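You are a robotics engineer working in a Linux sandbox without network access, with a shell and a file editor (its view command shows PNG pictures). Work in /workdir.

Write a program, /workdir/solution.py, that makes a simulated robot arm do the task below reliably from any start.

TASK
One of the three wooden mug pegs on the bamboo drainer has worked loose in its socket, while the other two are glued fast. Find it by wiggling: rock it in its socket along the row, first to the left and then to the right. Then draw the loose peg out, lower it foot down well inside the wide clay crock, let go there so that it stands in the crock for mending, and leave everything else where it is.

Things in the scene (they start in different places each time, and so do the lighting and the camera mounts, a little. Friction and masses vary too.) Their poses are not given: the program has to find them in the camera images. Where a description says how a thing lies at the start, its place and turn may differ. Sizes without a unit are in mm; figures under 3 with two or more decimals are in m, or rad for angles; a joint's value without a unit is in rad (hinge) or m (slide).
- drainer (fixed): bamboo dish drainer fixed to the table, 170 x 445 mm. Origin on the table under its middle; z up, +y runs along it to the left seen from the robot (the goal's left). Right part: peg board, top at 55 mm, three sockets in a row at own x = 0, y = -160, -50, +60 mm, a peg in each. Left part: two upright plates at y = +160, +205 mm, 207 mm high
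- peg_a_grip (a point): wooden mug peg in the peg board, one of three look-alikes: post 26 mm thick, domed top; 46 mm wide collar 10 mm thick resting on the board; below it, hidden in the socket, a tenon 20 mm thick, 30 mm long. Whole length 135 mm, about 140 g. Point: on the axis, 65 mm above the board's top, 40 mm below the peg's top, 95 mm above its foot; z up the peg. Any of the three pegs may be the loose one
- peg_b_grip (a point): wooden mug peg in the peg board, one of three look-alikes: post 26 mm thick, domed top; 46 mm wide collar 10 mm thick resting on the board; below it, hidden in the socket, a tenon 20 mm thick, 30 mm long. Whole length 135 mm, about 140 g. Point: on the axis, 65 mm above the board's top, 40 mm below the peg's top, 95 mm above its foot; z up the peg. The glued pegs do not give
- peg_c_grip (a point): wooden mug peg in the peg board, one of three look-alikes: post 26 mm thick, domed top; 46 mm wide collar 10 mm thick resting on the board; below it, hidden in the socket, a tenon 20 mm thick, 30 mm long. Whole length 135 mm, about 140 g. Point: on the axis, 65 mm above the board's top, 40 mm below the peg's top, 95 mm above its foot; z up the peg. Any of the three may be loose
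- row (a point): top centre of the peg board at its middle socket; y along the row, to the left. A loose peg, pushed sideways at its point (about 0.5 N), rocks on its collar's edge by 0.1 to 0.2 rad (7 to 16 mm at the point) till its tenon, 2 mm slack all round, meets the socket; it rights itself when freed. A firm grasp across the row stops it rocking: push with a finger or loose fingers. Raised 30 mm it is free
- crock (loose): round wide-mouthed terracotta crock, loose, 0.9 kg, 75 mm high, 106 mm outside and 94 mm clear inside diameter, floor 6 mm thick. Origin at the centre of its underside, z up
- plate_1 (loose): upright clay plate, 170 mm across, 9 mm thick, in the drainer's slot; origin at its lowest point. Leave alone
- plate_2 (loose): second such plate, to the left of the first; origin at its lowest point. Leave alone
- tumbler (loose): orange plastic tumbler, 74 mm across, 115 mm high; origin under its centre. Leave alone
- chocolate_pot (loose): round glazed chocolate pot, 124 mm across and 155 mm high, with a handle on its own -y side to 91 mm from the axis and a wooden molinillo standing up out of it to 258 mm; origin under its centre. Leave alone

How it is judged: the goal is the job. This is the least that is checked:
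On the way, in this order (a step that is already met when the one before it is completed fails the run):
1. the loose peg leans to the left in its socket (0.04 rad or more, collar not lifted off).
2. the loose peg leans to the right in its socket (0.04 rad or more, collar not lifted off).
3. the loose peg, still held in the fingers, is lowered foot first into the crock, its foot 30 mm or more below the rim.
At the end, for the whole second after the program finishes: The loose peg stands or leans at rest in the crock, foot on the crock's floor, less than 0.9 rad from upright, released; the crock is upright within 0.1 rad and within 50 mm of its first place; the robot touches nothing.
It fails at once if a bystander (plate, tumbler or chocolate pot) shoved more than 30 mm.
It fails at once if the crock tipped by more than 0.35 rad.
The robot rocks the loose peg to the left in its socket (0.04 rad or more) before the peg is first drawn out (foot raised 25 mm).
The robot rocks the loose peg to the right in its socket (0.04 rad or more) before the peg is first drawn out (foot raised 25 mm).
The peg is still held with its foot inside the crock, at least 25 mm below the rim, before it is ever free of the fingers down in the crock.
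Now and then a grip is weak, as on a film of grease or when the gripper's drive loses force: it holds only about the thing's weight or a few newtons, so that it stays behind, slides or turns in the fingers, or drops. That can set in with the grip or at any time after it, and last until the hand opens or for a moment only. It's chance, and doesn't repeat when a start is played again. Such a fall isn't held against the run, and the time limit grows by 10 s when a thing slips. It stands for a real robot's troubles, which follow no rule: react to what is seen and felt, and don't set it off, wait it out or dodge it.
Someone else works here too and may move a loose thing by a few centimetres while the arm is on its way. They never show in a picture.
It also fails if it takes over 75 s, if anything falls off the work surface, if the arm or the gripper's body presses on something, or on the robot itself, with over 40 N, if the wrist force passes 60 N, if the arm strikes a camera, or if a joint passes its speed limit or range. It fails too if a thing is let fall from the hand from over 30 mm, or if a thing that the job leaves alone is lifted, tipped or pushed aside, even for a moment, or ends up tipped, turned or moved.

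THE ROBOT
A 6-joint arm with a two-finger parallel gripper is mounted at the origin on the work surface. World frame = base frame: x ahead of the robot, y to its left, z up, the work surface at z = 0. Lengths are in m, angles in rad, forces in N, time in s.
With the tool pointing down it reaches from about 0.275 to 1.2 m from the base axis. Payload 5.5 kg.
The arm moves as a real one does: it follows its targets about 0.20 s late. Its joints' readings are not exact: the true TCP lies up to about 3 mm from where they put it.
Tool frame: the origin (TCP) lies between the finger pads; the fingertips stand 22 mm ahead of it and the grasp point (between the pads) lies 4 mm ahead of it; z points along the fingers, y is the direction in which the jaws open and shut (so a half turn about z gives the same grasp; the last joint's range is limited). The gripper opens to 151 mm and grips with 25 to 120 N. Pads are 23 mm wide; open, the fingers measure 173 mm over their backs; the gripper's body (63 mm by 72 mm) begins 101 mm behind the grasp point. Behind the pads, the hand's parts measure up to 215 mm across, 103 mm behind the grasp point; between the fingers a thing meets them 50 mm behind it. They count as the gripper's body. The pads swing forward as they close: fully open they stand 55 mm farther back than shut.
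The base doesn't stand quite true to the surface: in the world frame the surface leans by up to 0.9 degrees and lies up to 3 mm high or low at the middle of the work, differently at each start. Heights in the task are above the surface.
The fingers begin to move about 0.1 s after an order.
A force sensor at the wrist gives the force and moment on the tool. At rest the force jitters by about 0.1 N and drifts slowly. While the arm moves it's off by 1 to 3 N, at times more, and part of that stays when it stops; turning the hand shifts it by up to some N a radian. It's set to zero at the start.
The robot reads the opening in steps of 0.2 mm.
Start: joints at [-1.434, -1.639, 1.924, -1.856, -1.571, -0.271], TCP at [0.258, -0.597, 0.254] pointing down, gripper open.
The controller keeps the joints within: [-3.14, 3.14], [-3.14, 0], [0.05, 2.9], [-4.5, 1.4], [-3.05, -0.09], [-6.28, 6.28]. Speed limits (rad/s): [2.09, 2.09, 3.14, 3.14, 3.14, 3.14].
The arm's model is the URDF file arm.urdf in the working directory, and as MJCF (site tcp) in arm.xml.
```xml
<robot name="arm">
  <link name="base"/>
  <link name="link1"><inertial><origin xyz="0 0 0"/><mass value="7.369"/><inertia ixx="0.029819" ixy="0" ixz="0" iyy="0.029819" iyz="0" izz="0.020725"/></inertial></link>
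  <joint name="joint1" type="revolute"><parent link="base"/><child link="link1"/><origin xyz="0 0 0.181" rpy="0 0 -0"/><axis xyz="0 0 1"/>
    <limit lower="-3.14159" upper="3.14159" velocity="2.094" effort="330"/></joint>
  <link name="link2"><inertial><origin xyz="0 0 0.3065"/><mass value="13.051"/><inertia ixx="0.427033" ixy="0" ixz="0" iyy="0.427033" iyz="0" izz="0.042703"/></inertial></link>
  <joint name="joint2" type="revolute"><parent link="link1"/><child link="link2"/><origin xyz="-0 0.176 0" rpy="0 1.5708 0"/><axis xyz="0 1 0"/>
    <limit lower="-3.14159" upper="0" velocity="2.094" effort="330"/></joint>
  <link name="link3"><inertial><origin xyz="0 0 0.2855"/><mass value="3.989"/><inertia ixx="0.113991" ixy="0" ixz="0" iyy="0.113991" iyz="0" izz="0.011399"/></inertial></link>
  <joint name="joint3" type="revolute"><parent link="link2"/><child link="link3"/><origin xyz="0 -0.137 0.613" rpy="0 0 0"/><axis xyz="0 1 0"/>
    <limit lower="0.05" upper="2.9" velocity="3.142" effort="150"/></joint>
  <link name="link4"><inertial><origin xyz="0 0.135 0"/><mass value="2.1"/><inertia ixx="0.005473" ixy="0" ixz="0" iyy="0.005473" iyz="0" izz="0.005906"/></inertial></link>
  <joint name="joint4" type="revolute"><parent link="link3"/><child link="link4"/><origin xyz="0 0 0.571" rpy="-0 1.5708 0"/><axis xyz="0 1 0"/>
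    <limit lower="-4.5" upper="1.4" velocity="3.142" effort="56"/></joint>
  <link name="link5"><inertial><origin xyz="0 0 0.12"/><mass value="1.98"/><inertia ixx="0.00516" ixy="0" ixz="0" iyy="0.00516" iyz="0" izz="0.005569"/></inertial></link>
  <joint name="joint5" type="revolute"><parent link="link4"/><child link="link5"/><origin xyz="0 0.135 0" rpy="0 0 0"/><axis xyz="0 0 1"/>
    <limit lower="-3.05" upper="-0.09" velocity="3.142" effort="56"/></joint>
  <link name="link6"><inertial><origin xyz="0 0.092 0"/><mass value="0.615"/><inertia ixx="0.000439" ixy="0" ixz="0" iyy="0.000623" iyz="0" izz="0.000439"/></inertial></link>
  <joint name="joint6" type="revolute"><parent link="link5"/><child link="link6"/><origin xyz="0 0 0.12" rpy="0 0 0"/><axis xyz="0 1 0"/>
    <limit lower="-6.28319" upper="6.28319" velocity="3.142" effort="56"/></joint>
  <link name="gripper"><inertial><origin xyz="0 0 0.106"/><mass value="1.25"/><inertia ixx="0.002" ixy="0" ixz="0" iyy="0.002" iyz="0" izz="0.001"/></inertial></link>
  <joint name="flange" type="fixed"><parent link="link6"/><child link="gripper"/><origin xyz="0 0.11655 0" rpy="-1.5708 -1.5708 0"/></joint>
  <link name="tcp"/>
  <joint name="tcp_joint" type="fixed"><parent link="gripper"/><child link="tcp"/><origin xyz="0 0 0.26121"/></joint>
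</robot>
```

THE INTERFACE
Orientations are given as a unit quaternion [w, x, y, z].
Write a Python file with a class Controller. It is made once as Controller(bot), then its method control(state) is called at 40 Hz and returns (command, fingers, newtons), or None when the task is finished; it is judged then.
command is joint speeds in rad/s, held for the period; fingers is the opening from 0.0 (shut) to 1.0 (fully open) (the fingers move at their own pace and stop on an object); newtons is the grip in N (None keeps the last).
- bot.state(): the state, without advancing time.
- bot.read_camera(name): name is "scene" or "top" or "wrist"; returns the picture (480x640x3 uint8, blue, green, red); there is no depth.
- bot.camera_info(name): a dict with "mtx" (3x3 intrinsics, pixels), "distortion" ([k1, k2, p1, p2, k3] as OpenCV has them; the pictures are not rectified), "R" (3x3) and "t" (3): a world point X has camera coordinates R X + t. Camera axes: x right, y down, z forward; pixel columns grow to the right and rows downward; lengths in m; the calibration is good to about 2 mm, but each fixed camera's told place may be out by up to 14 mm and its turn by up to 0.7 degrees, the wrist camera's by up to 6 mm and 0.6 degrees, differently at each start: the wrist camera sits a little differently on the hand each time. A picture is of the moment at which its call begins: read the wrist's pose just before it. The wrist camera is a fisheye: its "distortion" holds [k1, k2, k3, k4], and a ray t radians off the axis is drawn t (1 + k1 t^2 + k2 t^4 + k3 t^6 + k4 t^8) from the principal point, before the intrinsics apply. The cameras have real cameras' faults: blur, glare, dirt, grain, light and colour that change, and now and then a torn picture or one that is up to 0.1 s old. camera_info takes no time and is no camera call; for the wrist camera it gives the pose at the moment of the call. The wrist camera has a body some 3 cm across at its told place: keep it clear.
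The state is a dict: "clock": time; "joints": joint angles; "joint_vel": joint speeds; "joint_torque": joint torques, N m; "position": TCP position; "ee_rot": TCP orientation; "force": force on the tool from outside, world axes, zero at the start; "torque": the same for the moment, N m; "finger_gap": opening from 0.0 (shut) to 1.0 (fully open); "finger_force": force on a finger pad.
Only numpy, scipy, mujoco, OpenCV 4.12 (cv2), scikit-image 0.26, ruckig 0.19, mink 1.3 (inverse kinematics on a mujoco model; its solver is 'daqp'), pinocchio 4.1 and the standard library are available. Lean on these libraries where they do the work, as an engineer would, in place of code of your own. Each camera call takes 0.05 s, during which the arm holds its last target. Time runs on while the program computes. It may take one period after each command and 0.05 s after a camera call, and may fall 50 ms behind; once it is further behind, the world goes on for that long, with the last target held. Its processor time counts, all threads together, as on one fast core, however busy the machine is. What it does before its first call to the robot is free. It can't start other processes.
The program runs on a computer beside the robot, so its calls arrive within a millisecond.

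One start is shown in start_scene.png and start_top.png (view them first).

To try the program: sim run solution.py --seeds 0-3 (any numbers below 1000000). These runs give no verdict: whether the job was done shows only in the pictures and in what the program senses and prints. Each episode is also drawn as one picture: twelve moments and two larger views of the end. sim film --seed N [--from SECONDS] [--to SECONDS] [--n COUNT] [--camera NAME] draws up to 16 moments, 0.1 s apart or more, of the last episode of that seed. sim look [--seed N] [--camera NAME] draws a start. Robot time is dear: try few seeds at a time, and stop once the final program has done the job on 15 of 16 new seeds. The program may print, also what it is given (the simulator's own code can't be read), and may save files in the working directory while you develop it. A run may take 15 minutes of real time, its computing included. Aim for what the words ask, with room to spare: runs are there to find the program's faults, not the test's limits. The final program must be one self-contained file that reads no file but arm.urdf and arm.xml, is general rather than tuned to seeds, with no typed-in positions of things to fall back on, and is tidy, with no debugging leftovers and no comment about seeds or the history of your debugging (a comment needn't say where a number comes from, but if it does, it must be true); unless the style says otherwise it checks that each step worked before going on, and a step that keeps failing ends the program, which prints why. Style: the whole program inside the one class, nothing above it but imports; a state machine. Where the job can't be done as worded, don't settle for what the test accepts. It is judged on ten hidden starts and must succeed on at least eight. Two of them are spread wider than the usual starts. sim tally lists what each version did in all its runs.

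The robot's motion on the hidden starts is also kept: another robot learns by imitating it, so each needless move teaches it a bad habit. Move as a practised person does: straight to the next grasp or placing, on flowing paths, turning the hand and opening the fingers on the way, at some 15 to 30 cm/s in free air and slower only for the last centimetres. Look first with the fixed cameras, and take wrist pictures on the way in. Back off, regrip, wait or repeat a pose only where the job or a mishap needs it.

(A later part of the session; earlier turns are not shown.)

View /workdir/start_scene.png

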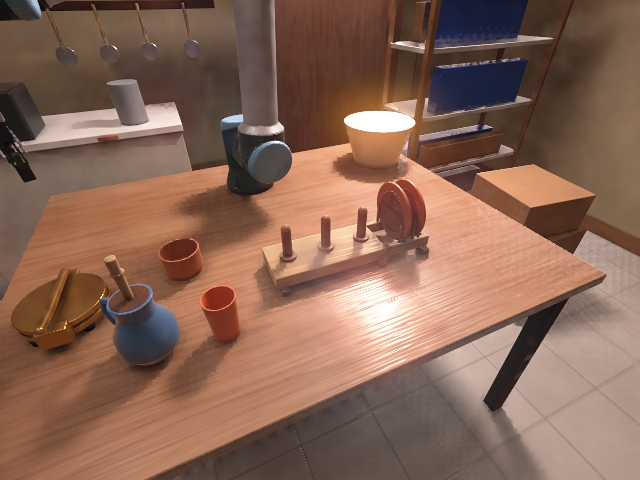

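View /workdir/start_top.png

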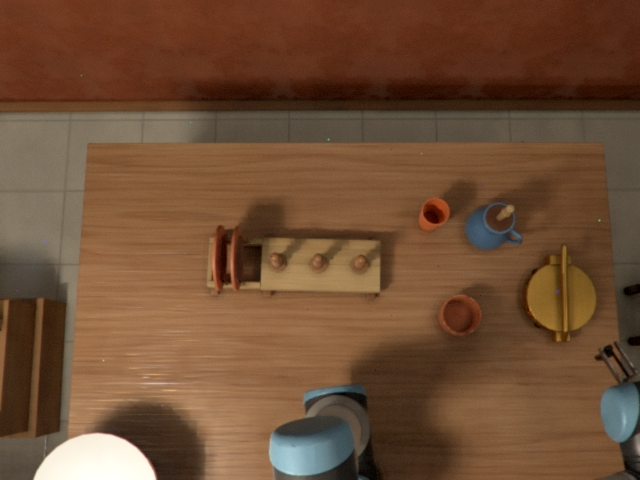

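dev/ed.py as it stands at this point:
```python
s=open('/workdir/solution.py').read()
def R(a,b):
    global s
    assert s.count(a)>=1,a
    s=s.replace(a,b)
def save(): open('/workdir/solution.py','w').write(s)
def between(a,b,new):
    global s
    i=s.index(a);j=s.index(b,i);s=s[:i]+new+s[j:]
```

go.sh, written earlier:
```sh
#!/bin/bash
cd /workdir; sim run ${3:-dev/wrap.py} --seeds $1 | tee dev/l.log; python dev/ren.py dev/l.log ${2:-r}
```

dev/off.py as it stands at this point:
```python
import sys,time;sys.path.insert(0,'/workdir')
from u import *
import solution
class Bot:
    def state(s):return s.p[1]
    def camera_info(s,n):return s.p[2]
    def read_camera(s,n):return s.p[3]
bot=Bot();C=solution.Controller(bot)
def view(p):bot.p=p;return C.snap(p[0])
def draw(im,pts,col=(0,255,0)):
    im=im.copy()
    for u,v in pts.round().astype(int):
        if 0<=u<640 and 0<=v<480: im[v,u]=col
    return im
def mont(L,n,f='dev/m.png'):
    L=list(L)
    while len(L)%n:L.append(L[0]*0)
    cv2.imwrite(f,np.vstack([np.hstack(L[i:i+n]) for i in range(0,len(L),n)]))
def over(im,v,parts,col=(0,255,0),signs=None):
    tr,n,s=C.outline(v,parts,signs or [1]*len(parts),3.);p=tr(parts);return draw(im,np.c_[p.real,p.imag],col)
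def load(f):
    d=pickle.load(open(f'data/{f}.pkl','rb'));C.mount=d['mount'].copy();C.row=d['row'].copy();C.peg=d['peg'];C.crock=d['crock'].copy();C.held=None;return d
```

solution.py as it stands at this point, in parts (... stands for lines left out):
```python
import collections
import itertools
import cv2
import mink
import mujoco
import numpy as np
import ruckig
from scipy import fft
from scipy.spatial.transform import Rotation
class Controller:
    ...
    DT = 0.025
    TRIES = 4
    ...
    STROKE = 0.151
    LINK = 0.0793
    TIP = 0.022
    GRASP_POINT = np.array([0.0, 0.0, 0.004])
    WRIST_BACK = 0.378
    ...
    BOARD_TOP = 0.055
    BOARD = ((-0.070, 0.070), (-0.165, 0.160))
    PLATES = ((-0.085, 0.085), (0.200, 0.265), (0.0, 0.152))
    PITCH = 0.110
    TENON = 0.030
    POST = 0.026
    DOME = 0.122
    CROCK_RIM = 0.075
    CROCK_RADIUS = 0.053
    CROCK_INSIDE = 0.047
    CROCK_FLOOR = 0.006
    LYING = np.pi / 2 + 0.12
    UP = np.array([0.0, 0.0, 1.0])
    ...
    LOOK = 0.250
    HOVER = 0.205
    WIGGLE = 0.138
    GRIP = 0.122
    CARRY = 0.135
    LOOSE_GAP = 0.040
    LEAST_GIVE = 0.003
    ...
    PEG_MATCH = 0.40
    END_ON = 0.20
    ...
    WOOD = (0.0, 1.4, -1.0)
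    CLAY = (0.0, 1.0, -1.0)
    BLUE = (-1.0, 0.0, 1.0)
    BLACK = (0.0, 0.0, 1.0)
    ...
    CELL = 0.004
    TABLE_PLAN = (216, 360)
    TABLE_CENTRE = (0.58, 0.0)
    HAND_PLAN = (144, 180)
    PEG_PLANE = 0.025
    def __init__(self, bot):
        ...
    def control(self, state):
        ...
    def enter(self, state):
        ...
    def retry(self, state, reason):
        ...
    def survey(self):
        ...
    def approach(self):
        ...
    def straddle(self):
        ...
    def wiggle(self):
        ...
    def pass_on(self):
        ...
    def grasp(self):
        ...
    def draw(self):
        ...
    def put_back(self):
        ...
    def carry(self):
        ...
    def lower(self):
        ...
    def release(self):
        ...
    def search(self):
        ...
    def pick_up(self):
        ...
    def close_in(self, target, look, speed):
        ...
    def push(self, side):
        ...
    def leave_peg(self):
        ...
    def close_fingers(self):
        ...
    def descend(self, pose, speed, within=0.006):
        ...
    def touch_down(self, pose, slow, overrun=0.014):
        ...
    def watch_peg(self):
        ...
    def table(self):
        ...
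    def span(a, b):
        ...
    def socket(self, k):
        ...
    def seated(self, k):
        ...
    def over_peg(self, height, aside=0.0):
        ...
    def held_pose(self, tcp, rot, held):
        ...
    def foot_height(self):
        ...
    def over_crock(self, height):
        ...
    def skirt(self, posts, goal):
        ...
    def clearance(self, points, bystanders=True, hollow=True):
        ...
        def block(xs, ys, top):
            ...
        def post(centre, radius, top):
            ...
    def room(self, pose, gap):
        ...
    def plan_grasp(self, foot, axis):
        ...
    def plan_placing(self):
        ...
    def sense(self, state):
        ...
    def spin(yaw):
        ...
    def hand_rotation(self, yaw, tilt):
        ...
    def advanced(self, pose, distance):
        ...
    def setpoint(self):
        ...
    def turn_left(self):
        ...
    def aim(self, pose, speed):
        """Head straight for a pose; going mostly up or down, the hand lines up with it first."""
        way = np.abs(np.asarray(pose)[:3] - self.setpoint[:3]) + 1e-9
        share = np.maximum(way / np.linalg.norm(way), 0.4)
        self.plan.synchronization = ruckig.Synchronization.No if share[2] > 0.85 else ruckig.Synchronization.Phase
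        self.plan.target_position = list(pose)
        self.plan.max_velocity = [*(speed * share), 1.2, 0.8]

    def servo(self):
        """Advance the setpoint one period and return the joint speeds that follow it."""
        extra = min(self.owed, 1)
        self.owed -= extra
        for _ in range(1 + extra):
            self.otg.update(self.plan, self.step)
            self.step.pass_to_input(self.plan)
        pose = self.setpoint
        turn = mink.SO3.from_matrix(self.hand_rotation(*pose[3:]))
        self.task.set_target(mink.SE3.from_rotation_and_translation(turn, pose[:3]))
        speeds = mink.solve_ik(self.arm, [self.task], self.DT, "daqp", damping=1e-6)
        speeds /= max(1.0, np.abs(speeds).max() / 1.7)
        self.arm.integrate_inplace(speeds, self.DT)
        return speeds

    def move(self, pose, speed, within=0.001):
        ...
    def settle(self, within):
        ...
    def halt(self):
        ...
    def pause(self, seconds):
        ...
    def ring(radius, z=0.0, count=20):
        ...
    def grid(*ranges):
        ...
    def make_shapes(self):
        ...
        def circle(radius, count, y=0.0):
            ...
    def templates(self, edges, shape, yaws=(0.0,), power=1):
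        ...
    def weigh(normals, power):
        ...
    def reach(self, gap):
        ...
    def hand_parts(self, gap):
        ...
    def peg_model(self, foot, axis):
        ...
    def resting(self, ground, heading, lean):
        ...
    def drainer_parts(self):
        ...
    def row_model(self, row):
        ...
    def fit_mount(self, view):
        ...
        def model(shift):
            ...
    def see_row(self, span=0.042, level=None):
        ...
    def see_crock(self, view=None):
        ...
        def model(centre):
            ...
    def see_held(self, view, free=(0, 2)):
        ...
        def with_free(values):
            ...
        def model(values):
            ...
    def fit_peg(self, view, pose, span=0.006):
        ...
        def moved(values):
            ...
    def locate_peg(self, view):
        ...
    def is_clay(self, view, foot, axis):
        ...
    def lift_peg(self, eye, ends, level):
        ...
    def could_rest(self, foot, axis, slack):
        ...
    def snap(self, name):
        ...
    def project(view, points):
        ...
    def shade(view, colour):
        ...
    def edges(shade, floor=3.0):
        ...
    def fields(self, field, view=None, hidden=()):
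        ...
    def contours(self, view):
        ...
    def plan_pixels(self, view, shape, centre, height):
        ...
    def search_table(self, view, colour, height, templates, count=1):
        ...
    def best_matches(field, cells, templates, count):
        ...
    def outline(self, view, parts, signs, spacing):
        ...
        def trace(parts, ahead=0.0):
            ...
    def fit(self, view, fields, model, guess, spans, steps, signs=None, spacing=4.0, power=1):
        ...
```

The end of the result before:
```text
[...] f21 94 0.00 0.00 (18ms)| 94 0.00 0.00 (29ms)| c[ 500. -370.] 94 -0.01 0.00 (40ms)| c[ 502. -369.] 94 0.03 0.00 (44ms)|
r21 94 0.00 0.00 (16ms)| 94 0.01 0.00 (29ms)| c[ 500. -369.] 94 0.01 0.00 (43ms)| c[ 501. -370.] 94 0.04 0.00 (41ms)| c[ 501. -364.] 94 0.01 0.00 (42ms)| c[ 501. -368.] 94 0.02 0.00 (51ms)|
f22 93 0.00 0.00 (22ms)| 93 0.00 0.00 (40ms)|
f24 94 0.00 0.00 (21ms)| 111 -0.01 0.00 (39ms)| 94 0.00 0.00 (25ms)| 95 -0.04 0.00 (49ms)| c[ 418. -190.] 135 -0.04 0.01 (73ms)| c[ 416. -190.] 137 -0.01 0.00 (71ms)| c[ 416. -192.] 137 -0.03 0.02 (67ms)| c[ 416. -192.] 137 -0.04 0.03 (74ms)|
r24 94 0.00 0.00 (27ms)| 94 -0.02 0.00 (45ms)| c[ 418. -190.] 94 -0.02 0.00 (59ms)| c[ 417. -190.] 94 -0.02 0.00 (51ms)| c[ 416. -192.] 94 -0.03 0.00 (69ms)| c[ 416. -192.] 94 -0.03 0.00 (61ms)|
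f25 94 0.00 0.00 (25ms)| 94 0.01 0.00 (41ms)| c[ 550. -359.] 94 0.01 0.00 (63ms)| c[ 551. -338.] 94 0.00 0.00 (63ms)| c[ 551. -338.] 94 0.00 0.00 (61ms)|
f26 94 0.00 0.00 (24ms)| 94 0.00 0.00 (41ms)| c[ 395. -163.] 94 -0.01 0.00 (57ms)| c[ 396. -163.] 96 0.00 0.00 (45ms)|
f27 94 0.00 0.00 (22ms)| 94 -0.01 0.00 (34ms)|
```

```bash
cd /workdir; export OMP_NUM_THREADS=1 OPENBLAS_NUM_THREADS=1; cat > dev/h6.py <<'E'
from off import *
L=[]
for f in sys.argv[1:]:
  d=load(f);row,crock,peg=C.row.copy(),C.crock.copy(),C.peg
  top=view(d['pics'][0])
  b=C.search_table(top,C.WOOD,C.BOARD_TOP,C.board_templates)[0];e=row[:2]-b[1]
  C.pot=C.search_table(top,C.BLUE,.06,C.pot_templates)[0][1]+e
  rims=C.search_table(top,C.CLAY,.11,C.tumbler_templates,count=6)
  C.tumbler=next(p for _,p,_ in rims if C.span(p+e,crock)>.07 and C.span(p+e,C.pot)>.08)+e
  w=[p for p in d['pics'] if p[4]=='search'][1];v=view(w);m,pose=C.locate_peg(v)
  C.plan.current_position=[*C.tcp,row[3],0]
  t=time.process_time();r=C.plan_grasp(*pose);print(f,round(m,2),pose,'lean',np.arccos(pose[1][2]).round(2),'pot',C.pot-C.crock,'->',r,round(time.process_time()-t,2))
  L.append(over(w[3],v,C.peg_model(*pose)))
mont(L,2)
E
python dev/h6.py f21 f25
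```

View /workdir/dev/m.png

```text
f21 0.64 (array([ 0.5003, -0.369 ,  0.0075]), array([ 0.4613, -0.0332,  0.8866])) lean 0.48 pot [ 0.1869 -0.0375] -> (array([ 0.5441, -0.3722,  0.0987, -3.2134, -0.    ]), 0.056) 0.27
f25 0.62 (array([ 0.5506, -0.3532,  0.0075]), array([ 0.0167, -0.1829,  0.983 ])) lean 0.18 pot [ 0.1159 -0.0714] -> (array([ 0.5524, -0.373 ,  0.1317, -0.0525,  0.    ]), 0.056) 0.43
```

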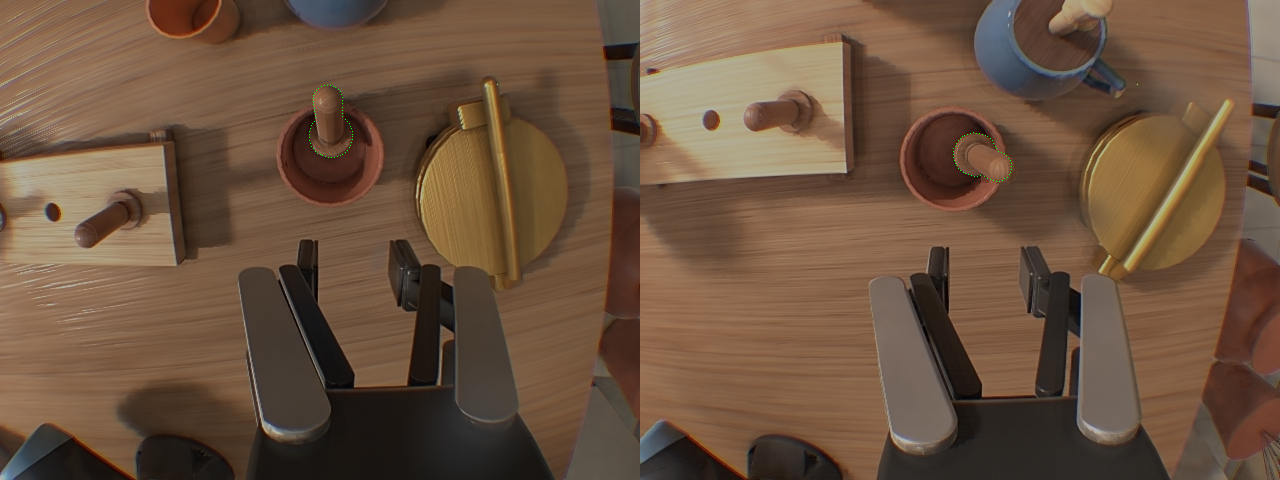

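```bash
cd /workdir; dev/go.sh 23 f dev/slip.py | grep -v -E "row \[|drawn"; dev/go.sh 32-35 f dev/drop.py | grep -v -E "row \[|drawn|push|straddle|wiggle|pass_on|survey|approach"
```

```text
seed 23: ran (13.26 s, 0.13 s of it while the program computed)
  peaks (forces smoothed over 0.04 s; joint_speed as a share of its limit): {'wrist_N': 8.51, 'joint_speed': 0.31}
  printed:
      >0.00 survey
      >0.03 approach
      >2.88 straddle
      >3.71 wiggle
        push -1 1 [ 9.1434 22.426 ]
        push -1 -1 [ -3.3526 -18.8834]
      >7.41 grasp
        8.58 held [0.0942 0.0001 0.     0.    ] 0.56 pad 29.9
      >8.58 draw
        9.06 held [ 0.1111  0.0001 -0.01    0.    ] 0.62 pad 0.1
    9.1 s: the grip is weak.
      >9.06 put_back
    Traceback (most recent call last):
      File "/workdir/dev/wrap.py", line 40, in control
        try: r=s.hook(st,super().control(st))
                         ~~~~~~~~~~~~~~~^^^^
      File "/workdir/solution.py", line 125, in control
        return self.servo(), self.gap / self.STROKE, self.grip
               ~~~~~~~~~~^^
      File "/workdir/solution.py", line 604, in servo
        self.otg.update(self.plan, self.step)
        ~~~~~~~~~~~~~~~^^^^^^^^^^^^^^^^^^^^^^
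    ruckig.RuckigError: 
    [ruckig] error in step 2 in dof: 3 for t sync: 0.000000 input: 
    inp.synchronization = Synchronization.Phase
    inp.current_position = [0.5224230062549508, 0.03775258479714567, 0.102, -0.1724999999999864, 0]
    inp.current_velocity = [1.540743955509789e-33, 0, -5.137826773607619e-20, 3.157794555826671e-15, 0]
    inp.current_acceleration = [0, 0, -8.617964668271468e-19, 0, 0]
    inp.target_position = [0.5224230062549508, 0.03775258479714567, 0.102, -0.1724999999999995, 0]
    inp.target_velocity = [0, 0, 0, 0, 0]
    inp.target_acceleration = [0, 0, 0, 0, 0]
    inp.max_velocity = [0.01039230484541326, 0.01039230484541326, 0.01039230484541326, 1.2, 0.8]
    inp.max_acceleration = [0.9, 0.9, 0.9, 3, 2.5]
    inp.max_jerk = [12, 12, 12, 40, 30]
    inp.max_position = [inf, inf, inf, inf, inf]
    inp.min_position = [-inf, -inf, -inf, -inf, -inf]
    
    /workdir/data/g12206.pkl
1 run
seed 32: ran (33.21 s, 0.76 s of it while the program computed)
  peaks (forces smoothed over 0.04 s; joint_speed as a share of its limit): {'wrist_N': 17.21, 'joint_speed': 0.54}
  printed:
      >13.18 grasp
        14.38 held [ 0.0941 -0.0036  0.      0.    ] 0.54 pad 29.8
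      >14.38 draw
        14.85 held [ 0.0941 -0.0036 -0.01    0.    ] 0.3 pad 29.9
      >14.95 carry
    INJECT at [ 0.5811 -0.2257  0.2294] 0.19567273453901113
        17.55 held [ 0.0941 -0.0036 -0.01    0.    ] 0.3 pad 29.9
        17.55 crock True [ 0.6122 -0.3564] 0.72
    17.9 s: the peg slipped out of the fingers.
      >17.90 search
        18.75 crock True [ 0.6118 -0.3539] 0.77
        18.75 locate (np.float64(0.5711433323112836), (array([ 0.5927, -0.2428,  0.025 ]), array([-0.165 ,  0.979 , -0.1197])))
        19.07 crock True [ 0.612  -0.3539] 0.76
        19.07 locate (np.float64(0.5898455285303417), (array([ 0.5929, -0.2435,  0.025 ]), array([-0.1606,  0.98  , -0.1177])))
        plan_grasp (array([ 0.5776, -0.1504,  0.0258, -1.4084, -0.75  ]), 0.056)
      >19.07 pick_up
        fit_peg (np.float64(0.5779217584133182), (array([ 0.594 , -0.2465,  0.025 ]), array([-0.1606,  0.98  , -0.1177])))
        plan_grasp (array([ 0.5787, -0.1534,  0.0258, -1.4084, -0.75  ]), 0.056)
        touch False 0.9 mm
        26.01 held [ 0.0908 -0.0083 -0.9885  0.    ] 0.26 pad 30.1
        plan_placing (np.float64(-2.908390124896836), np.float64(-0.0))
      >26.01 carry
        27.73 held [ 0.0908 -0.0083 -0.9635  0.    ] 0.2 pad 30.1
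        27.73 crock True [ 0.612  -0.3539] 0.2
        28.28 held [ 0.0915 -0.0083 -0.9485  0.    ] 0.26 pad 30.1
        28.28 crock True [ 0.612  -0.3539] 0.26
      >28.28 lower
        29.16 held [ 0.0915 -0.0083 -0.9585  0.    ] 0.27 pad 30.1
        29.16 crock True [ 0.612  -0.3539] 0.27
        29.58 held [ 0.0915 -0.0083 -0.9635  0.    ] 0.28 pad 30.1
        touch True 3.5 mm
      >30.58 release
        fit_peg (np.float64(0.5063317281304787), (array([ 0.621 , -0.3505,  0.003 ]), array([ 0.0073, -0.0001,  1.    ])))
    Done: the left peg was loose and stands in the crock.
      >31.86 done
    /workdir/data/g13016.pkl
seed 33: ran (32.16 s, 1.03 s of it while the program computed)
  peaks (forces smoothed over 0.04 s; joint_speed as a share of its limit): {'wrist_N': 29.2, 'joint_speed': 0.56}
  printed:
      >12.98 grasp
        14.18 held [ 0.0941 -0.0023  0.      0.    ] 0.62 pad 29.8
      >14.18 draw
        14.66 held [ 0.0948 -0.0023  0.      0.    ] 0.3 pad 30.1
      >14.76 carry
    INJECT at [0.5438 0.1889 0.2182] 0.8131803194371171
    15.9 s: the peg slipped out of the fingers.
      >15.91 search
        17.33 crock True [ 0.5521 -0.2179] 0.74
        17.33 locate (np.float64(0.4671454196437781), (array([0.4123, 0.1241, 0.0215]), array([-0.0822, -0.9894, -0.1193])))
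        17.64 crock True [ 0.5521 -0.2181] 0.74
        17.64 locate (np.float64(0.5663781311634347), (array([0.4126, 0.1229, 0.0215]), array([-0.0841, -0.9895, -0.118 ])))
        plan_grasp (array([ 0.4046,  0.0289,  0.0223,  1.486 , -0.9   ]), 0.056)
      >17.64 pick_up
        fit_peg (np.float64(0.5140980126301071), (array([0.4169, 0.1274, 0.0215]), array([-0.0915, -0.9888, -0.118 ])))
        plan_grasp (array([ 0.4082,  0.0334,  0.0223,  1.4785, -0.9   ]), 0.056)
        touch False 1.0 mm
        24.78 held [ 0.0899 -0.0091 -0.8377  0.    ] 0.13 pad 29.9
        plan_placing (np.float64(1.2284781295593636), np.float64(-0.0))
      >24.78 carry
        26.51 held [ 0.0899 -0.0091 -0.8527  0.    ] 0.21 pad 30.0
        26.51 crock True [ 0.5521 -0.2181] 0.21
        27.18 held [ 0.0899 -0.0091 -0.8677  0.    ] 0.18 pad 30.0
        27.18 crock True [ 0.5521 -0.2181] 0.18
      >27.18 lower
        28.08 held [ 0.0899 -0.0091 -0.9127  0.    ] 0.22 pad 30.0
        28.08 crock True [ 0.5521 -0.2181] 0.22
        28.48 held [ 0.0899 -0.0091 -0.8777  0.    ] 0.2 pad 30.0
        touch True 2.6 mm
      >29.53 release
        fit_peg (np.float64(0.5199933453294401), (array([ 0.5482, -0.2269, -0.0005]), array([0.0525, 0.0148, 0.9985])))
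    Done: the left peg was loose and stands in the crock.
      >30.81 done
    /workdir/data/g13019.pkl
seed 34: ran (35.86 s, 1.66 s of it while the program computed)
  peaks (forces smoothed over 0.04 s; joint_speed as a share of its limit): {'wrist_N': 17.49, 'joint_speed': 0.54}
  printed:
      >12.65 grasp
        13.82 held [ 0.0941 -0.0044  0.      0.    ] 0.52 pad 29.7
      >13.82 draw
        14.30 held [ 0.0945 -0.0044  0.      0.    ] 0.3 pad 29.8
      >14.40 carry
    INJECT at [ 0.4066 -0.1226  0.2217] 0.4455218966173844
    16.4 s: the peg slipped out of the fingers.
      >16.45 search
        17.88 crock True [ 0.3581 -0.3919] 0.76
        17.88 locate (np.float64(0.6750252217468273), (array([ 0.3939, -0.2045,  0.0205]), array([-0.1164, -0.986 , -0.1197])))
        18.19 crock True [ 0.3579 -0.3919] 0.75
        18.19 locate (np.float64(0.6842221320442938), (array([ 0.3951, -0.204 ,  0.0205]), array([-0.1238, -0.9851, -0.1196])))
        plan_grasp (array([ 0.3852, -0.2828,  0.0229,  1.4458, -0.45  ]), 0.056)
      >18.19 pick_up
        fit_peg (np.float64(0.6501798194481871), (array([ 0.3962, -0.2025,  0.0205]), array([-0.1238, -0.9851, -0.1196])))
        plan_grasp (array([ 0.3863, -0.2813,  0.0229,  1.4458, -0.45  ]), 0.056)
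        touch False 1.0 mm
        25.23 held [ 0.0772 -0.0076 -1.3209  0.    ] 0.19 pad 30.0
        plan_placing (np.float64(3.445776182169433), np.float64(-0.45))
      >25.23 carry
        26.77 held [ 0.0772 -0.0076 -1.2959  0.    ] 0.17 pad 30.0
        26.77 crock True [ 0.3579 -0.3919] 0.17
        27.09 held [ 0.0772 -0.0076 -1.2609  0.    ] 0.15 pad 30.0
        27.09 crock True [ 0.3579 -0.3919] 0.15
      >27.09 lower
        27.99 held [ 0.0772 -0.0076 -1.2859  0.    ] 0.2 pad 30.0
        27.99 crock True [ 0.3579 -0.3919] 0.2
        28.39 held [ 0.0772 -0.0076 -1.3059  0.    ] 0.22 pad 30.0
        touch True 6.7 mm
      >29.22 release
        fit_peg (np.float64(0.48506478810271864), (array([ 0.3631, -0.3883, -0.0015]), array([0.2604, 0.05  , 0.9642])))
      >30.57 search
        33.89 crock True [ 0.3561 -0.3884] 0.72
        33.89 locate (np.float64(0.6961635874090095), (array([ 0.3457, -0.397 ,  0.0035]), array([0.5592, 0.1488, 0.8156])))
        34.33 crock True [ 0.3559 -0.3876] 0.68
        34.33 locate (np.float64(0.6520963617641405), (array([ 0.3453, -0.3956,  0.0035]), array([0.5586, 0.1649, 0.8129])))
    Done: the loose peg is at rest in the crock.
      >34.33 done
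    /workdir/data/g13022.pkl
seed 35: ran (24.08 s, 0.98 s of it while the program computed)
  peaks (forces smoothed over 0.04 s; joint_speed as a share of its limit): {'wrist_N': 23.92, 'joint_speed': 0.44}
  printed:
      >6.86 grasp
        8.03 held [ 0.0942 -0.0008  0.      0.    ] 0.43 pad 29.7
      >8.03 draw
        8.51 held [ 0.0942 -0.0008  0.02    0.    ] 0.31 pad 29.9
      >8.61 carry
        9.26 held [ 0.0942 -0.0008  0.06    0.    ] 0.34 pad 29.9
        9.26 crock True [ 0.4046 -0.2855] 0.22
        9.73 held [ 0.0942 -0.0008  0.005   0.    ] 0.46 pad 29.9
        9.73 crock True [ 0.4181 -0.2615] 0.49
    INJECT at [ 0.4209 -0.2567  0.2252] 0.05014435470460754
        9.81 held [ 0.0942 -0.0008  0.01    0.    ] 0.4 pad 29.9
        9.81 crock True [ 0.4179 -0.2615] 0.51
      >9.81 lower
    10.1 s: the peg slipped out of the fingers.
      >10.13 search
        11.33 crock True [ 0.4174 -0.2605] 0.59
        11.33 locate (np.float64(0.6869855032013459), (array([ 0.4031, -0.2819,  0.008 ]), array([0.2985, 0.5949, 0.7463])))
        11.65 crock True [ 0.4174 -0.2605] 0.57
        11.65 locate (np.float64(0.5886977443347895), (array([ 0.4054, -0.2758,  0.008 ]), array([0.286 , 0.546 , 0.7875])))
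        11.96 crock True [ 0.4174 -0.2605] 0.6
        11.96 locate (np.float64(0.6782503618607038), (array([ 0.4028, -0.2816,  0.008 ]), array([0.3054, 0.5931, 0.745 ])))
        12.26 crock True [ 0.4176 -0.2605] 0.59
        12.26 locate (np.float64(0.6472449822459951), (array([ 0.4032, -0.2816,  0.008 ]), array([0.3054, 0.5931, 0.745 ])))
        plan_grasp (array([ 0.4362, -0.2176,  0.1005, -2.0464, -0.15  ]), 0.056)
      >12.26 pick_up
        fit_peg (np.float64(0.7164078537998485), (array([ 0.407 , -0.2843,  0.008 ]), array([0.2983, 0.6003, 0.7421])))
        plan_grasp (array([ 0.4392, -0.2195,  0.1001, -2.0319, -0.15  ]), 0.056)
        touch False 0.8 mm
        18.56 held [ 0.1145 -0.0056 -0.5545  0.    ] 0.45 pad 33.7
        plan_placing (np.float64(-2.0319006709869836), np.float64(-0.0))
      >18.56 carry
        19.01 held [ 0.1149 -0.0056 -0.5495  0.    ] 0.41 pad 33.8
        19.01 crock True [ 0.4176 -0.2605] 0.41
        19.48 held [ 0.1156 -0.0056 -0.5445  0.    ] 0.36 pad 33.9
        19.48 crock True [ 0.4176 -0.2605] 0.36
        19.53 held [ 0.1164 -0.0056 -0.5445  0.    ] 0.41 pad 33.9
        19.53 crock True [ 0.4176 -0.2605] 0.41
      >19.48 lower
        20.33 held [ 0.1168 -0.0056 -0.5395  0.    ] 0.42 pad 33.9
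        touch True -1.0 mm
      >21.58 release
        fit_peg (np.float64(0.6185697042215009), (array([ 0.4211, -0.2604,  0.003 ]), array([-0.0373, -0.0525,  0.9979])))
    Done: the right peg was loose and stands in the crock.
      >22.73 done
    /workdir/data/g13021.pkl
4 run
```

```bash
cd /workdir/dev; python - <<'E'
from ed import R,save,between
R('''            self.otg.update(self.plan, self.step)
''','''            try:
                self.otg.update(self.plan, self.step)
            except ruckig.RuckigError:
                # Synchronising the axes can fail numerically when next to nothing is left of a move
                self.plan.synchronization = ruckig.Synchronization.No
                self.otg.update(self.plan, self.step)
''')
R('''self.touch_down(self.over_peg(self.GRIP, self.middle), 0.025)''','''self.touch_down(self.over_peg(self.GRIP, self.middle), 0.020, overrun=0.002)''')
R('def touch_down(self, pose, slow, overrun=0.014):','def touch_down(self, pose, slow, overrun):')
save()
E
cat > fz.py <<'E'
import numpy as np,ruckig
from off import C
rng=np.random.default_rng(0);e1=e2=n=0
C.plan.current_position=[.5,0,.2,0,0]
for it in range(40000):
    sc=10.**rng.choice([-1,-2,-3,-8,-14,-16],5)*(rng.random(5)<.6)
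    tgt=np.array(C.plan.target_position if it else C.setpoint)+rng.normal(size=5)*sc
    sp=rng.choice([.016,.05,.14,.29]);re=rng.random()<.4
    C.aim(tgt,sp)
    for k in range(rng.integers(1,60)):
        if re:C.aim(tgt,sp)
        n+=1
        try:C.otg.update(C.plan,C.step)
        except ruckig.RuckigError:
            e1+=1;C.plan.synchronization=ruckig.Synchronization.No
            try:C.otg.update(C.plan,C.step)
            except ruckig.RuckigError as e:
                e2+=1
                if e2<3:print(e)
                C.plan.current_velocity=C.plan.current_acceleration=[0.]*5;continue
        C.step.pass_to_input(C.plan)
print(n,e1,e2)
E
cd /workdir; python dev/fz.py
```

```text

[ruckig] current acceleration -nan of DoF 3 should be a valid number.

[ruckig] current position -nan of DoF 3 should be a valid number.
1198959 1196740 1196738
```

```bash
cd /workdir/dev; cat > fz.py <<'E'
import numpy as np,ruckig,sys
from off import C
mode=sys.argv[1]
rng=np.random.default_rng(0);e1=e2=n=nan=0
C.plan.current_position=[.5,0,.2,0,0]
def aim(t,sp):
    C.aim(t,sp)
    if mode=='round':
        C.plan.target_position=np.round(t,6);C.plan.current_position=np.round(C.setpoint,6)
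        C.plan.current_velocity=np.round(C.plan.current_velocity,6);C.plan.current_acceleration=np.round(C.plan.current_acceleration,6)
for it in range(40000):
    sc=10.**rng.choice([-1,-2,-3,-5,-8,-14,-16],5)*(rng.random(5)<.6)
    tgt=np.array(C.plan.target_position if it else C.setpoint)+rng.normal(size=5)*sc
    sp=rng.choice([.016,.05,.14,.29]);re=rng.random()<.4
    aim(tgt,sp)
    for k in range(rng.integers(1,60)):
        if re:aim(tgt,sp)
        n+=1
        try:C.otg.update(C.plan,C.step)
        except ruckig.RuckigError as e:
            e1+=1;C.plan.synchronization=ruckig.Synchronization.No
            try:C.otg.update(C.plan,C.step)
            except ruckig.RuckigError as e:
                e2+=1
                if e2<2:print(e)
                C.plan.current_velocity=C.plan.current_acceleration=[0.]*5;continue
        if not np.isfinite(C.step.new_position+C.step.new_velocity+C.step.new_acceleration).all():
            nan+=1
            if nan<3:print('NAN',C.plan)
            C.plan.current_velocity=C.plan.current_acceleration=[0.]*5;C.plan.current_position=C.plan.target_position;continue
        C.step.pass_to_input(C.plan)
print(mode,n,e1,e2,nan)
E
cd /workdir; python dev/fz.py plain; python dev/fz.py round
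```

```text
NAN 
inp.synchronization = Synchronization.No
inp.current_position = [-0.4725039532422494, -0.424238929530637, 0.3264988514146217, -0.23733733579882, 0.1254183514250287]
inp.current_velocity = [0, 7.888609052210118e-31, -5.169878791099224e-27, 2.002898152626661e-15, 1.925929944387236e-34]
inp.current_acceleration = [0, 0, -2.067951531382569e-25, 0, 0]
inp.target_position = [-0.4725039532422494, -0.4242389295306371, 0.3264988514146217, -0.23733733579882, 0.1254183514250287]
inp.target_velocity = [0, 0, 0, 0, 0]
inp.target_acceleration = [0, 0, 0, 0, 0]
inp.max_velocity = [0.02886751292532499, 0.02886751452779386, 0.02886751292532499, 1.2, 0.8]
inp.max_acceleration = [0.9, 0.9, 0.9, 3, 2.5]
inp.max_jerk = [12, 12, 12, 40, 30]
inp.max_position = [inf, inf, inf, inf, inf]
inp.min_position = [-inf, -inf, -inf, -inf, -inf]

NAN 
inp.synchronization = Synchronization.No
inp.current_position = [-6.110165768233791, 1.773481361736867, 0.2091382593512097, -0.7142784264242554, 1.83927565689082]
inp.current_velocity = [2.679632774352236e-15, 2.584939429999986e-27, 1.033975760033726e-26, 6.776263578034403e-21, 2.407412430484045e-35]
inp.current_acceleration = [0, 1.033975765691285e-25, 4.135903062765138e-25, 0, 0]
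inp.target_position = [-6.11016576823379, 1.773481361736867, 0.2091382593512097, -0.7142784264242554, 1.83927565689082]
inp.target_velocity = [0, 0, 0, 0, 0]
inp.target_acceleration = [0, 0, 0, 0, 0]
inp.max_velocity = [0.167431677204357, 0.1674315284952866, 0.1674315284952866, 1.2, 0.8]
inp.max_acceleration = [0.9, 0.9, 0.9, 3, 2.5]
inp.max_jerk = [12, 12, 12, 40, 30]
inp.max_position = [inf, inf, inf, inf, inf]
inp.min_position = [-inf, -inf, -inf, -inf, -inf]


[ruckig] error in step 1, dof: 1 input: 
inp.synchronization = Synchronization.No
inp.current_position = [-8.774601760243902, -1.413195086106459, -3.55661964879909, -0.3367067678101982, -1.252822633054157]
inp.current_velocity = [5.667741716188101e-05, 0.01377420379773716, 0.003777053394341485, 0.05176485583068707, 0.01969173619617058]
inp.current_acceleration = [-0.03688167582804701, -0.6958310794623159, 0.3, -2.034995932946223, -0.1529685594891575]
inp.target_position = [-8.774601702178398, -1.412913509528617, -3.544643672695777, -0.3358289323751728, -1.252404799723892]
inp.target_velocity = [0, 0, 0, 0, 0]
inp.target_acceleration = [0, 0, 0, 0, 0]
inp.max_velocity = [0.0064, 0.0064, 0.01599557936951643, 1.2, 0.8]
inp.max_acceleration = [0.9, 0.9, 0.9, 3, 2.5]
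inp.max_jerk = [12, 12, 12, 40, 30]
inp.max_position = [inf, inf, inf, inf, inf]
inp.min_position = [-inf, -inf, -inf, -inf, -inf]

plain 1198959 77 1 2
round 1198959 0 0 0
```

```bash
cd /workdir/dev; python - <<'E'
from ed import R,save,between
between('''            try:
                self.otg.update''','''            self.step.pass_to_input''','''            self.otg.update(self.plan, self.step)
''')
R('''        self.plan.target_position = list(pose)
        self.plan.max_velocity = [*(speed * share), 1.2, 0.8]
''','''        self.plan.max_velocity = [*(speed * share), 1.2, 0.8]
        # Rounded, because ruckig can fail on differences that are mere numerical dust
        self.plan.target_position, self.plan.current_position = np.round([pose, self.setpoint], 6)
        self.plan.current_velocity, self.plan.current_acceleration = np.round(
            [self.plan.current_velocity, self.plan.current_acceleration], 6)
''')
save()
E
sed -i 's/default_rng(0)/default_rng(5)/; s/range(40000)/range(120000)/' fz.py
cd /workdir; python dev/fz.py plain; dev/go.sh 23 f dev/slip.py | grep -v -E "row \[|drawn"
```

```text
plain 3584982 0 0 0
seed 23: ran (18.15 s)
  peaks (forces smoothed over 0.04 s; joint_speed as a share of its limit): {'wrist_N': 8.64, 'joint_speed': 0.31}
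  printed:
      >0.00 survey
      >0.03 approach
      >2.75 straddle
      >3.58 wiggle
        push -1 1 [ 8.7665 22.0735]
        push -1 -1 [ -3.3785 -18.855 ]
      >7.22 grasp
        8.40 held [ 0.0942 -0.0005  0.      0.    ] 0.56 pad 29.9
      >8.40 draw
        8.88 held [ 0.1115 -0.0005 -0.01    0.    ] 0.61 pad 0.1
    8.9 s: the grip is weak.
      >8.88 put_back
        touch False -1.1 mm
        fit_peg (np.float64(0.6300550044502446), (array([0.5228, 0.0366, 0.0185]), array([-0.0225,  0.0075,  0.9997])))
      >11.38 grasp
        11.82 held [ 0.0939 -0.0005  0.      0.    ] 0.59 pad 29.9
      >11.82 draw
    INJECT
        12.30 held [ 0.0939 -0.0005 -0.005   0.    ] 0.36 pad 29.9
      >12.40 carry
        13.43 held [ 0.1296 -0.0005 -0.005   0.    ] 0.65 pad 20.5
        13.43 crock True [ 0.5424 -0.2611] 0.67
        13.88 held [ 0.1307 -0.0005  0.01    0.    ] 0.32 pad 20.5
        13.88 crock True [ 0.5399 -0.2596] 0.47
        13.93 held [ 0.1307 -0.0005  0.01    0.    ] 0.4 pad 20.5
        13.93 crock True [ 0.5379 -0.2564] 0.5
      >13.88 lower
        14.80 held [ 0.1307 -0.0005  0.01    0.    ] 0.39 pad 20.5
        touch True 3.4 mm
      >15.80 release
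        fit_peg (np.float64(0.7254072559864455), (array([ 0.5355, -0.258 , -0.0005]), array([-0.0275,  0.0132,  0.9995])))
    Done: the right peg was loose and stands in the crock.
      >16.80 done
    /workdir/data/g19374.pkl
1 run
```

```bash
cd /workdir; export OMP_NUM_THREADS=1 OPENBLAS_NUM_THREADS=1; cat > dev/h7.py <<'E'
from off import *
import glob
R=[]
for f in ['r11','r12','r13','r14']+['f%d'%i for i in(15,16,17,18,19,20,21,22,23,24,25,26,27,32,33,34,35)]:
  d=load(f);mount=C.mount.copy();row=C.row.copy();C.mount[:]=0
  top=view(d['pics'][0])
  b=C.search_table(top,C.WOOD,C.BOARD_TOP,C.board_templates,2);c=C.search_table(top,C.CLAY,C.CROCK_RIM,C.crock_templates,2);p=C.search_table(top,C.BLUE,.06,C.pot_templates,2)
  s,m=C.fit_mount(view(d['pics'][1]))
  print(f,'board %.2f/%.2f crock %.2f/%.2f pot %.2f/%.2f fingers %.2f'%(b[0][0],b[1][0],c[0][0],c[1][0],p[0][0],p[1][0],m),'err',((row[:2]-b[0][1])*1e3).round(),'row',row.round(2),'crock',C.crock.round(2),'pot-crock',C.span(p[0][1],c[0][1]).round(3))
E
python dev/h7.py; awk 'length>130{print FILENAME": "FNR": "length}' solution.py
```

```text
r11 board 0.68/0.49 crock 0.70/0.56 pot 0.66/0.53 fingers 0.75 err [16.  3.] row [ 0.5   0.19  0.05 -0.21] crock [ 0.48 -0.4 ] pot-crock 0.344
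r12 board 0.74/0.46 crock 0.81/0.70 pot 0.65/0.54 fingers 0.73 err [-3. -9.] row [ 0.48  0.05  0.05 -0.15] crock [ 0.54 -0.21] pot-crock 0.257
r13 board 0.69/0.39 crock 0.65/0.51 pot 0.61/0.57 fingers 0.73 err [-16. -10.] row [ 0.61  0.11  0.05 -0.1 ] crock [ 0.45 -0.33] pot-crock 0.256
r14 board 0.78/0.53 crock 0.82/0.60 pot 0.69/0.58 fingers 0.74 err [ 4. -9.] row [0.64 0.01 0.05 0.16] crock [ 0.39 -0.15] pot-crock 0.411
f15 board 0.76/0.49 crock 0.85/0.65 pot 0.64/0.63 fingers 0.77 err [ 2. -6.] row [ 0.55  0.09  0.05 -0.19] crock [ 0.57 -0.16] pot-crock 0.288
f16 board 0.76/0.49 crock 0.65/0.55 pot 0.58/0.48 fingers 0.73 err [10. 18.] row [ 0.58  0.05  0.05 -0.07] crock [ 0.56 -0.25] pot-crock 0.167
f17 board 0.72/0.53 crock 0.78/0.60 pot 0.67/0.49 fingers 0.76 err [ 13. -16.] row [ 0.61  0.07  0.05 -0.05] crock [ 0.54 -0.38] pot-crock 0.251
f18 board 0.68/0.49 crock 0.86/0.81 pot 0.68/0.57 fingers 0.66 err [ -4. -12.] row [ 0.44 -0.01  0.05 -0.19] crock [ 0.37 -0.32] pot-crock 0.291
f19 board 0.72/0.44 crock 0.84/0.75 pot 0.62/0.62 fingers 0.70 err [-13. -15.] row [ 0.44  0.2   0.05 -0.19] crock [ 0.45 -0.29] pot-crock 0.272
f20 board 0.69/0.46 crock 0.87/0.80 pot 0.65/0.60 fingers 0.68 err [-2. 15.] row [0.54 0.02 0.05 0.01] crock [ 0.39 -0.27] pot-crock 0.312
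f21 board 0.70/0.47 crock 0.86/0.78 pot 0.65/0.65 fingers 0.76 err [-19. -17.] row [ 0.51 -0.02  0.05 -0.19] crock [ 0.5  -0.37] pot-crock 0.191
f22 board 0.65/0.49 crock 0.78/0.71 pot 0.64/0.52 fingers 0.73 err [1. 8.] row [ 0.58 -0.05  0.05  0.08] crock [ 0.58 -0.31] pot-crock 0.139
f23 board 0.73/0.47 crock 0.84/0.67 pot 0.60/0.59 fingers 0.79 err [-3. 12.] row [ 0.54  0.14  0.05 -0.17] crock [ 0.54 -0.26] pot-crock 0.146
f24 board 0.73/0.52 crock 0.86/0.68 pot 0.63/0.57 fingers 0.80 err [ 13. -23.] row [0.61 0.01 0.05 0.01] crock [ 0.42 -0.19] pot-crock 0.298
f25 board 0.72/0.48 crock 0.73/0.70 pot 0.60/0.58 fingers 0.76 err [15.  4.] row [ 0.62 -0.06  0.05 -0.05] crock [ 0.55 -0.34] pot-crock 0.133
f26 board 0.75/0.53 crock 0.83/0.67 pot 0.66/0.65 fingers 0.76 err [18. -4.] row [0.55 0.02 0.05 0.09] crock [ 0.4  -0.16] pot-crock 0.352
f27 board 0.72/0.47 crock 0.75/0.72 pot 0.63/0.50 fingers 0.78 err [-12.  11.] row [ 0.44  0.19  0.05 -0.07] crock [ 0.55 -0.38] pot-crock 0.165
f32 board 0.75/0.47 crock 0.83/0.72 pot 0.66/0.48 fingers 0.76 err [  3. -24.] row [ 0.57  0.18  0.05 -0.09] crock [ 0.61 -0.35] pot-crock 0.16
f33 board 0.74/0.48 crock 0.83/0.66 pot 0.62/0.59 fingers 0.79 err [3. 3.] row [ 0.59  0.16  0.05 -0.11] crock [ 0.55 -0.22] pot-crock 0.184
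f34 board 0.75/0.51 crock 0.85/0.84 pot 0.63/0.46 fingers 0.71 err [ 3. 15.] row [0.49 0.08 0.05 0.07] crock [ 0.36 -0.39] pot-crock 0.385
f35 board 0.72/0.54 crock 0.84/0.77 pot 0.67/0.60 fingers 0.72 err [-3.  0.] row [0.44 0.03 0.05 0.22] crock [ 0.42 -0.26] pot-crock 0.27
solution.py: 481: 133
solution.py: 552: 131
```

```bash
cd /workdir; export OMP_NUM_THREADS=1 OPENBLAS_NUM_THREADS=1; cat > dev/h8.py <<'E'
from off import *
L=[]
for f in ['s%d'%i for i in range(32)]+['f32','f33','f34','f35']:
  d=pickle.load(open(f'data/{f}.pkl','rb'))
  if 'pics' not in d: print(type(d),list(d)[:10] if isinstance(d,dict) else len(d));break
  p=[p for p in d['pics'] if p[0]=='top'][0];top=view(p);o=[]
  for col,h,T in((C.CLAY,C.CROCK_RIM,C.crock_templates),(C.BLUE,.06,C.pot_templates)):
    c=C.search_table(top,col,h,T,25);far=next(x for x in c if C.span(x[1],c[0][1])>.08)
    o.append('%.2f %s far %.2f %s'%(c[0][0],c[0][1].round(2),far[0],far[1].round(2)))
  print(f,*o,sep=' | ')
E
python dev/h8.py; cat dev/grab.py dev/u.py | head -60
```

```text
<class 'dict'> ['state', 'top', 'scene', 'wrist']
import numpy as np, pickle, time, os, glob
class Controller:
    def __init__(s,bot):
        s.bot=bot
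    def control(s,st):
        d={'state':st}
        for n in ('top','scene','wrist'):
            d[n]=[(s.bot.camera_info(n),s.bot.read_camera(n)) for _ in range(2)]
        k=len(glob.glob('/workdir/data/g*.pkl'))
        f='/workdir/data/g%d_%d.pkl'%(k,os.getpid())
        pickle.dump(d,open(f,'wb'))
        print(f)
        return None
import pickle,numpy as np,cv2
from scipy.spatial.transform import Rotation as Ro
np.set_printoptions(precision=4,suppress=True,linewidth=200)
def projw(c,P):
    X=P@c['R'].T+c['t'];r=np.linalg.norm(X[...,:2],axis=-1,keepdims=True);t=np.arctan2(r,X[...,2:]);k=c['distortion']
    x=X[...,:2]/r*t*(1+k[0]*t*t);K=c['mtx'];return (x*[K[0,0],K[1,1]]+K[:2,2]).astype(np.float32)
def tool(st): return Ro.from_quat(st['ee_rot'],scalar_first=True).as_matrix(),st['position']
```

```bash
cd /workdir; export OMP_NUM_THREADS=1 OPENBLAS_NUM_THREADS=1; sed -i "s/  if 'pics' not in d:.*/  if 'pics' not in d: d['pics']=[('top',d['state'],*d['top'][0])]/" dev/h8.py; python dev/h8.py
```

```text
s0 | 0.81 [ 0.46 -0.33] far 0.58 [ 0.71 -0.21] | 0.64 [ 0.68 -0.4 ] far 0.50 [0.6 0.3]
s1 | 0.84 [ 0.56 -0.25] far 0.57 [ 0.76 -0.16] | 0.63 [ 0.7  -0.41] far 0.46 [ 0.2  -0.68]
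s2 | 0.72 [ 0.47 -0.22] far 0.50 [ 0.76 -0.17] | 0.61 [ 0.7  -0.42] far 0.42 [1.   0.15]
s3 | 0.82 [ 0.5  -0.26] far 0.59 [ 0.77 -0.25] | 0.68 [ 0.72 -0.44] far 0.41 [0.99 0.15]
s4 | 0.87 [ 0.41 -0.23] far 0.64 [ 0.75 -0.23] | 0.65 [ 0.65 -0.4 ] far 0.45 [ 0.19 -0.69]
s5 | 0.83 [ 0.41 -0.32] far 0.59 [ 0.73 -0.17] | 0.67 [ 0.71 -0.38] far 0.42 [0.64 0.32]
s6 | 0.73 [ 0.58 -0.22] far 0.50 [ 0.74 -0.19] | 0.57 [ 0.68 -0.36] far 0.31 [ 0.18 -0.72]
s7 | 0.82 [ 0.54 -0.26] far 0.58 [0.5  0.46] | 0.66 [ 0.72 -0.38] far 0.40 [0.99 0.18]
s8 | 0.80 [ 0.41 -0.28] far 0.60 [ 0.73 -0.26] | 0.63 [ 0.69 -0.41] far 0.39 [0.98 0.04]
s9 | 0.68 [ 0.58 -0.27] far 0.54 [ 0.78 -0.26] | 0.66 [ 0.68 -0.43] far 0.39 [1.   0.14]
s10 | 0.86 [ 0.36 -0.24] far 0.57 [ 0.71 -0.28] | 0.68 [ 0.71 -0.4 ] far 0.41 [0.97 0.08]
s11 | 0.69 [ 0.46 -0.39] far 0.57 [ 0.74 -0.19] | 0.67 [ 0.8  -0.46] far 0.41 [0.53 0.4 ]
s12 | 0.81 [ 0.54 -0.21] far 0.58 [ 0.73 -0.17] | 0.67 [ 0.72 -0.39] far 0.41 [0.99 0.15]
s13 | 0.64 [ 0.46 -0.31] far 0.48 [ 0.76 -0.22] | 0.58 [ 0.69 -0.37] far 0.39 [0.99 0.08]
s14 | 0.82 [ 0.38 -0.14] far 0.58 [ 0.72 -0.23] | 0.68 [ 0.69 -0.42] far 0.45 [0.98 0.15]
s15 | 0.85 [ 0.56 -0.16] far 0.59 [ 0.73 -0.18] | 0.63 [ 0.7  -0.41] far 0.41 [ 0.21 -0.69]
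s16 | 0.63 [ 0.54 -0.26] far 0.48 [ 0.67 -0.2 ] | 0.61 [ 0.68 -0.39] far 0.46 [ 0.68 -0.3 ]
s17 | 0.78 [ 0.52 -0.36] far 0.59 [ 0.74 -0.18] | 0.66 [ 0.77 -0.39] far 0.41 [ 0.18 -0.69]
s18 | 0.85 [ 0.38 -0.31] far 0.63 [ 0.74 -0.26] | 0.68 [ 0.66 -0.35] far 0.50 [ 0.22 -0.68]
s19 | 0.83 [ 0.46 -0.28] far 0.60 [ 0.78 -0.23] | 0.63 [ 0.71 -0.4 ] far 0.51 [ 0.22 -0.68]
s20 | 0.86 [ 0.39 -0.3 ] far 0.66 [ 0.76 -0.28] | 0.64 [ 0.68 -0.42] far 0.43 [0.98 0.1 ]
s21 | 0.86 [ 0.52 -0.36] far 0.59 [ 0.7  -0.25] | 0.66 [ 0.7  -0.38] far 0.49 [ 0.26 -0.58]
s22 | 0.78 [ 0.58 -0.32] far 0.50 [ 0.72 -0.29] | 0.63 [ 0.69 -0.39] far 0.44 [ 0.4 -0.2]
s23 | 0.84 [ 0.54 -0.27] far 0.65 [ 0.75 -0.22] | 0.62 [ 0.63 -0.39] far 0.42 [0.98 0.12]
s24 | 0.86 [ 0.4  -0.18] far 0.60 [ 0.75 -0.14] | 0.64 [ 0.63 -0.37] far 0.45 [ 0.2  -0.68]
s25 | 0.73 [ 0.53 -0.34] far 0.56 [ 0.76 -0.24] | 0.58 [ 0.66 -0.44] far 0.36 [ 0.2 -0.7]
s26 | 0.83 [ 0.38 -0.16] far 0.63 [ 0.71 -0.22] | 0.65 [ 0.65 -0.38] far 0.39 [0.49 0.21]
s27 | 0.76 [ 0.55 -0.34] far 0.62 [ 0.76 -0.22] | 0.63 [ 0.68 -0.44] far 0.42 [ 0.23 -0.72]
s28 | 0.87 [ 0.48 -0.25] far 0.62 [ 0.71 -0.2 ] | 0.65 [ 0.71 -0.33] far 0.50 [ 0.21 -0.69]
s29 | 0.82 [ 0.6  -0.27] far 0.58 [ 0.71 -0.19] | 0.64 [ 0.71 -0.41] far 0.40 [0.98 0.05]
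s30 | 0.75 [ 0.51 -0.33] far 0.58 [0.62 0.42] | 0.64 [ 0.66 -0.41] far 0.41 [0.58 0.07]
s31 | 0.74 [ 0.62 -0.35] far 0.59 [ 0.78 -0.27] | 0.60 [ 0.75 -0.37] far 0.39 [ 0.24 -0.7 ]
f32 | 0.83 [ 0.62 -0.33] far 0.62 [ 0.74 -0.21] | 0.66 [ 0.75 -0.42] far 0.47 [ 0.21 -0.68]
f33 | 0.83 [ 0.55 -0.22] far 0.62 [ 0.74 -0.25] | 0.62 [ 0.68 -0.35] far 0.39 [0.2  0.06]
f34 | 0.85 [ 0.36 -0.4 ] far 0.59 [ 0.72 -0.19] | 0.63 [ 0.74 -0.42] far 0.39 [0.98 0.04]
f35 | 0.84 [ 0.42 -0.27] far 0.66 [ 0.75 -0.21] | 0.67 [ 0.66 -0.38] far 0.45 [0.98 0.12]
```

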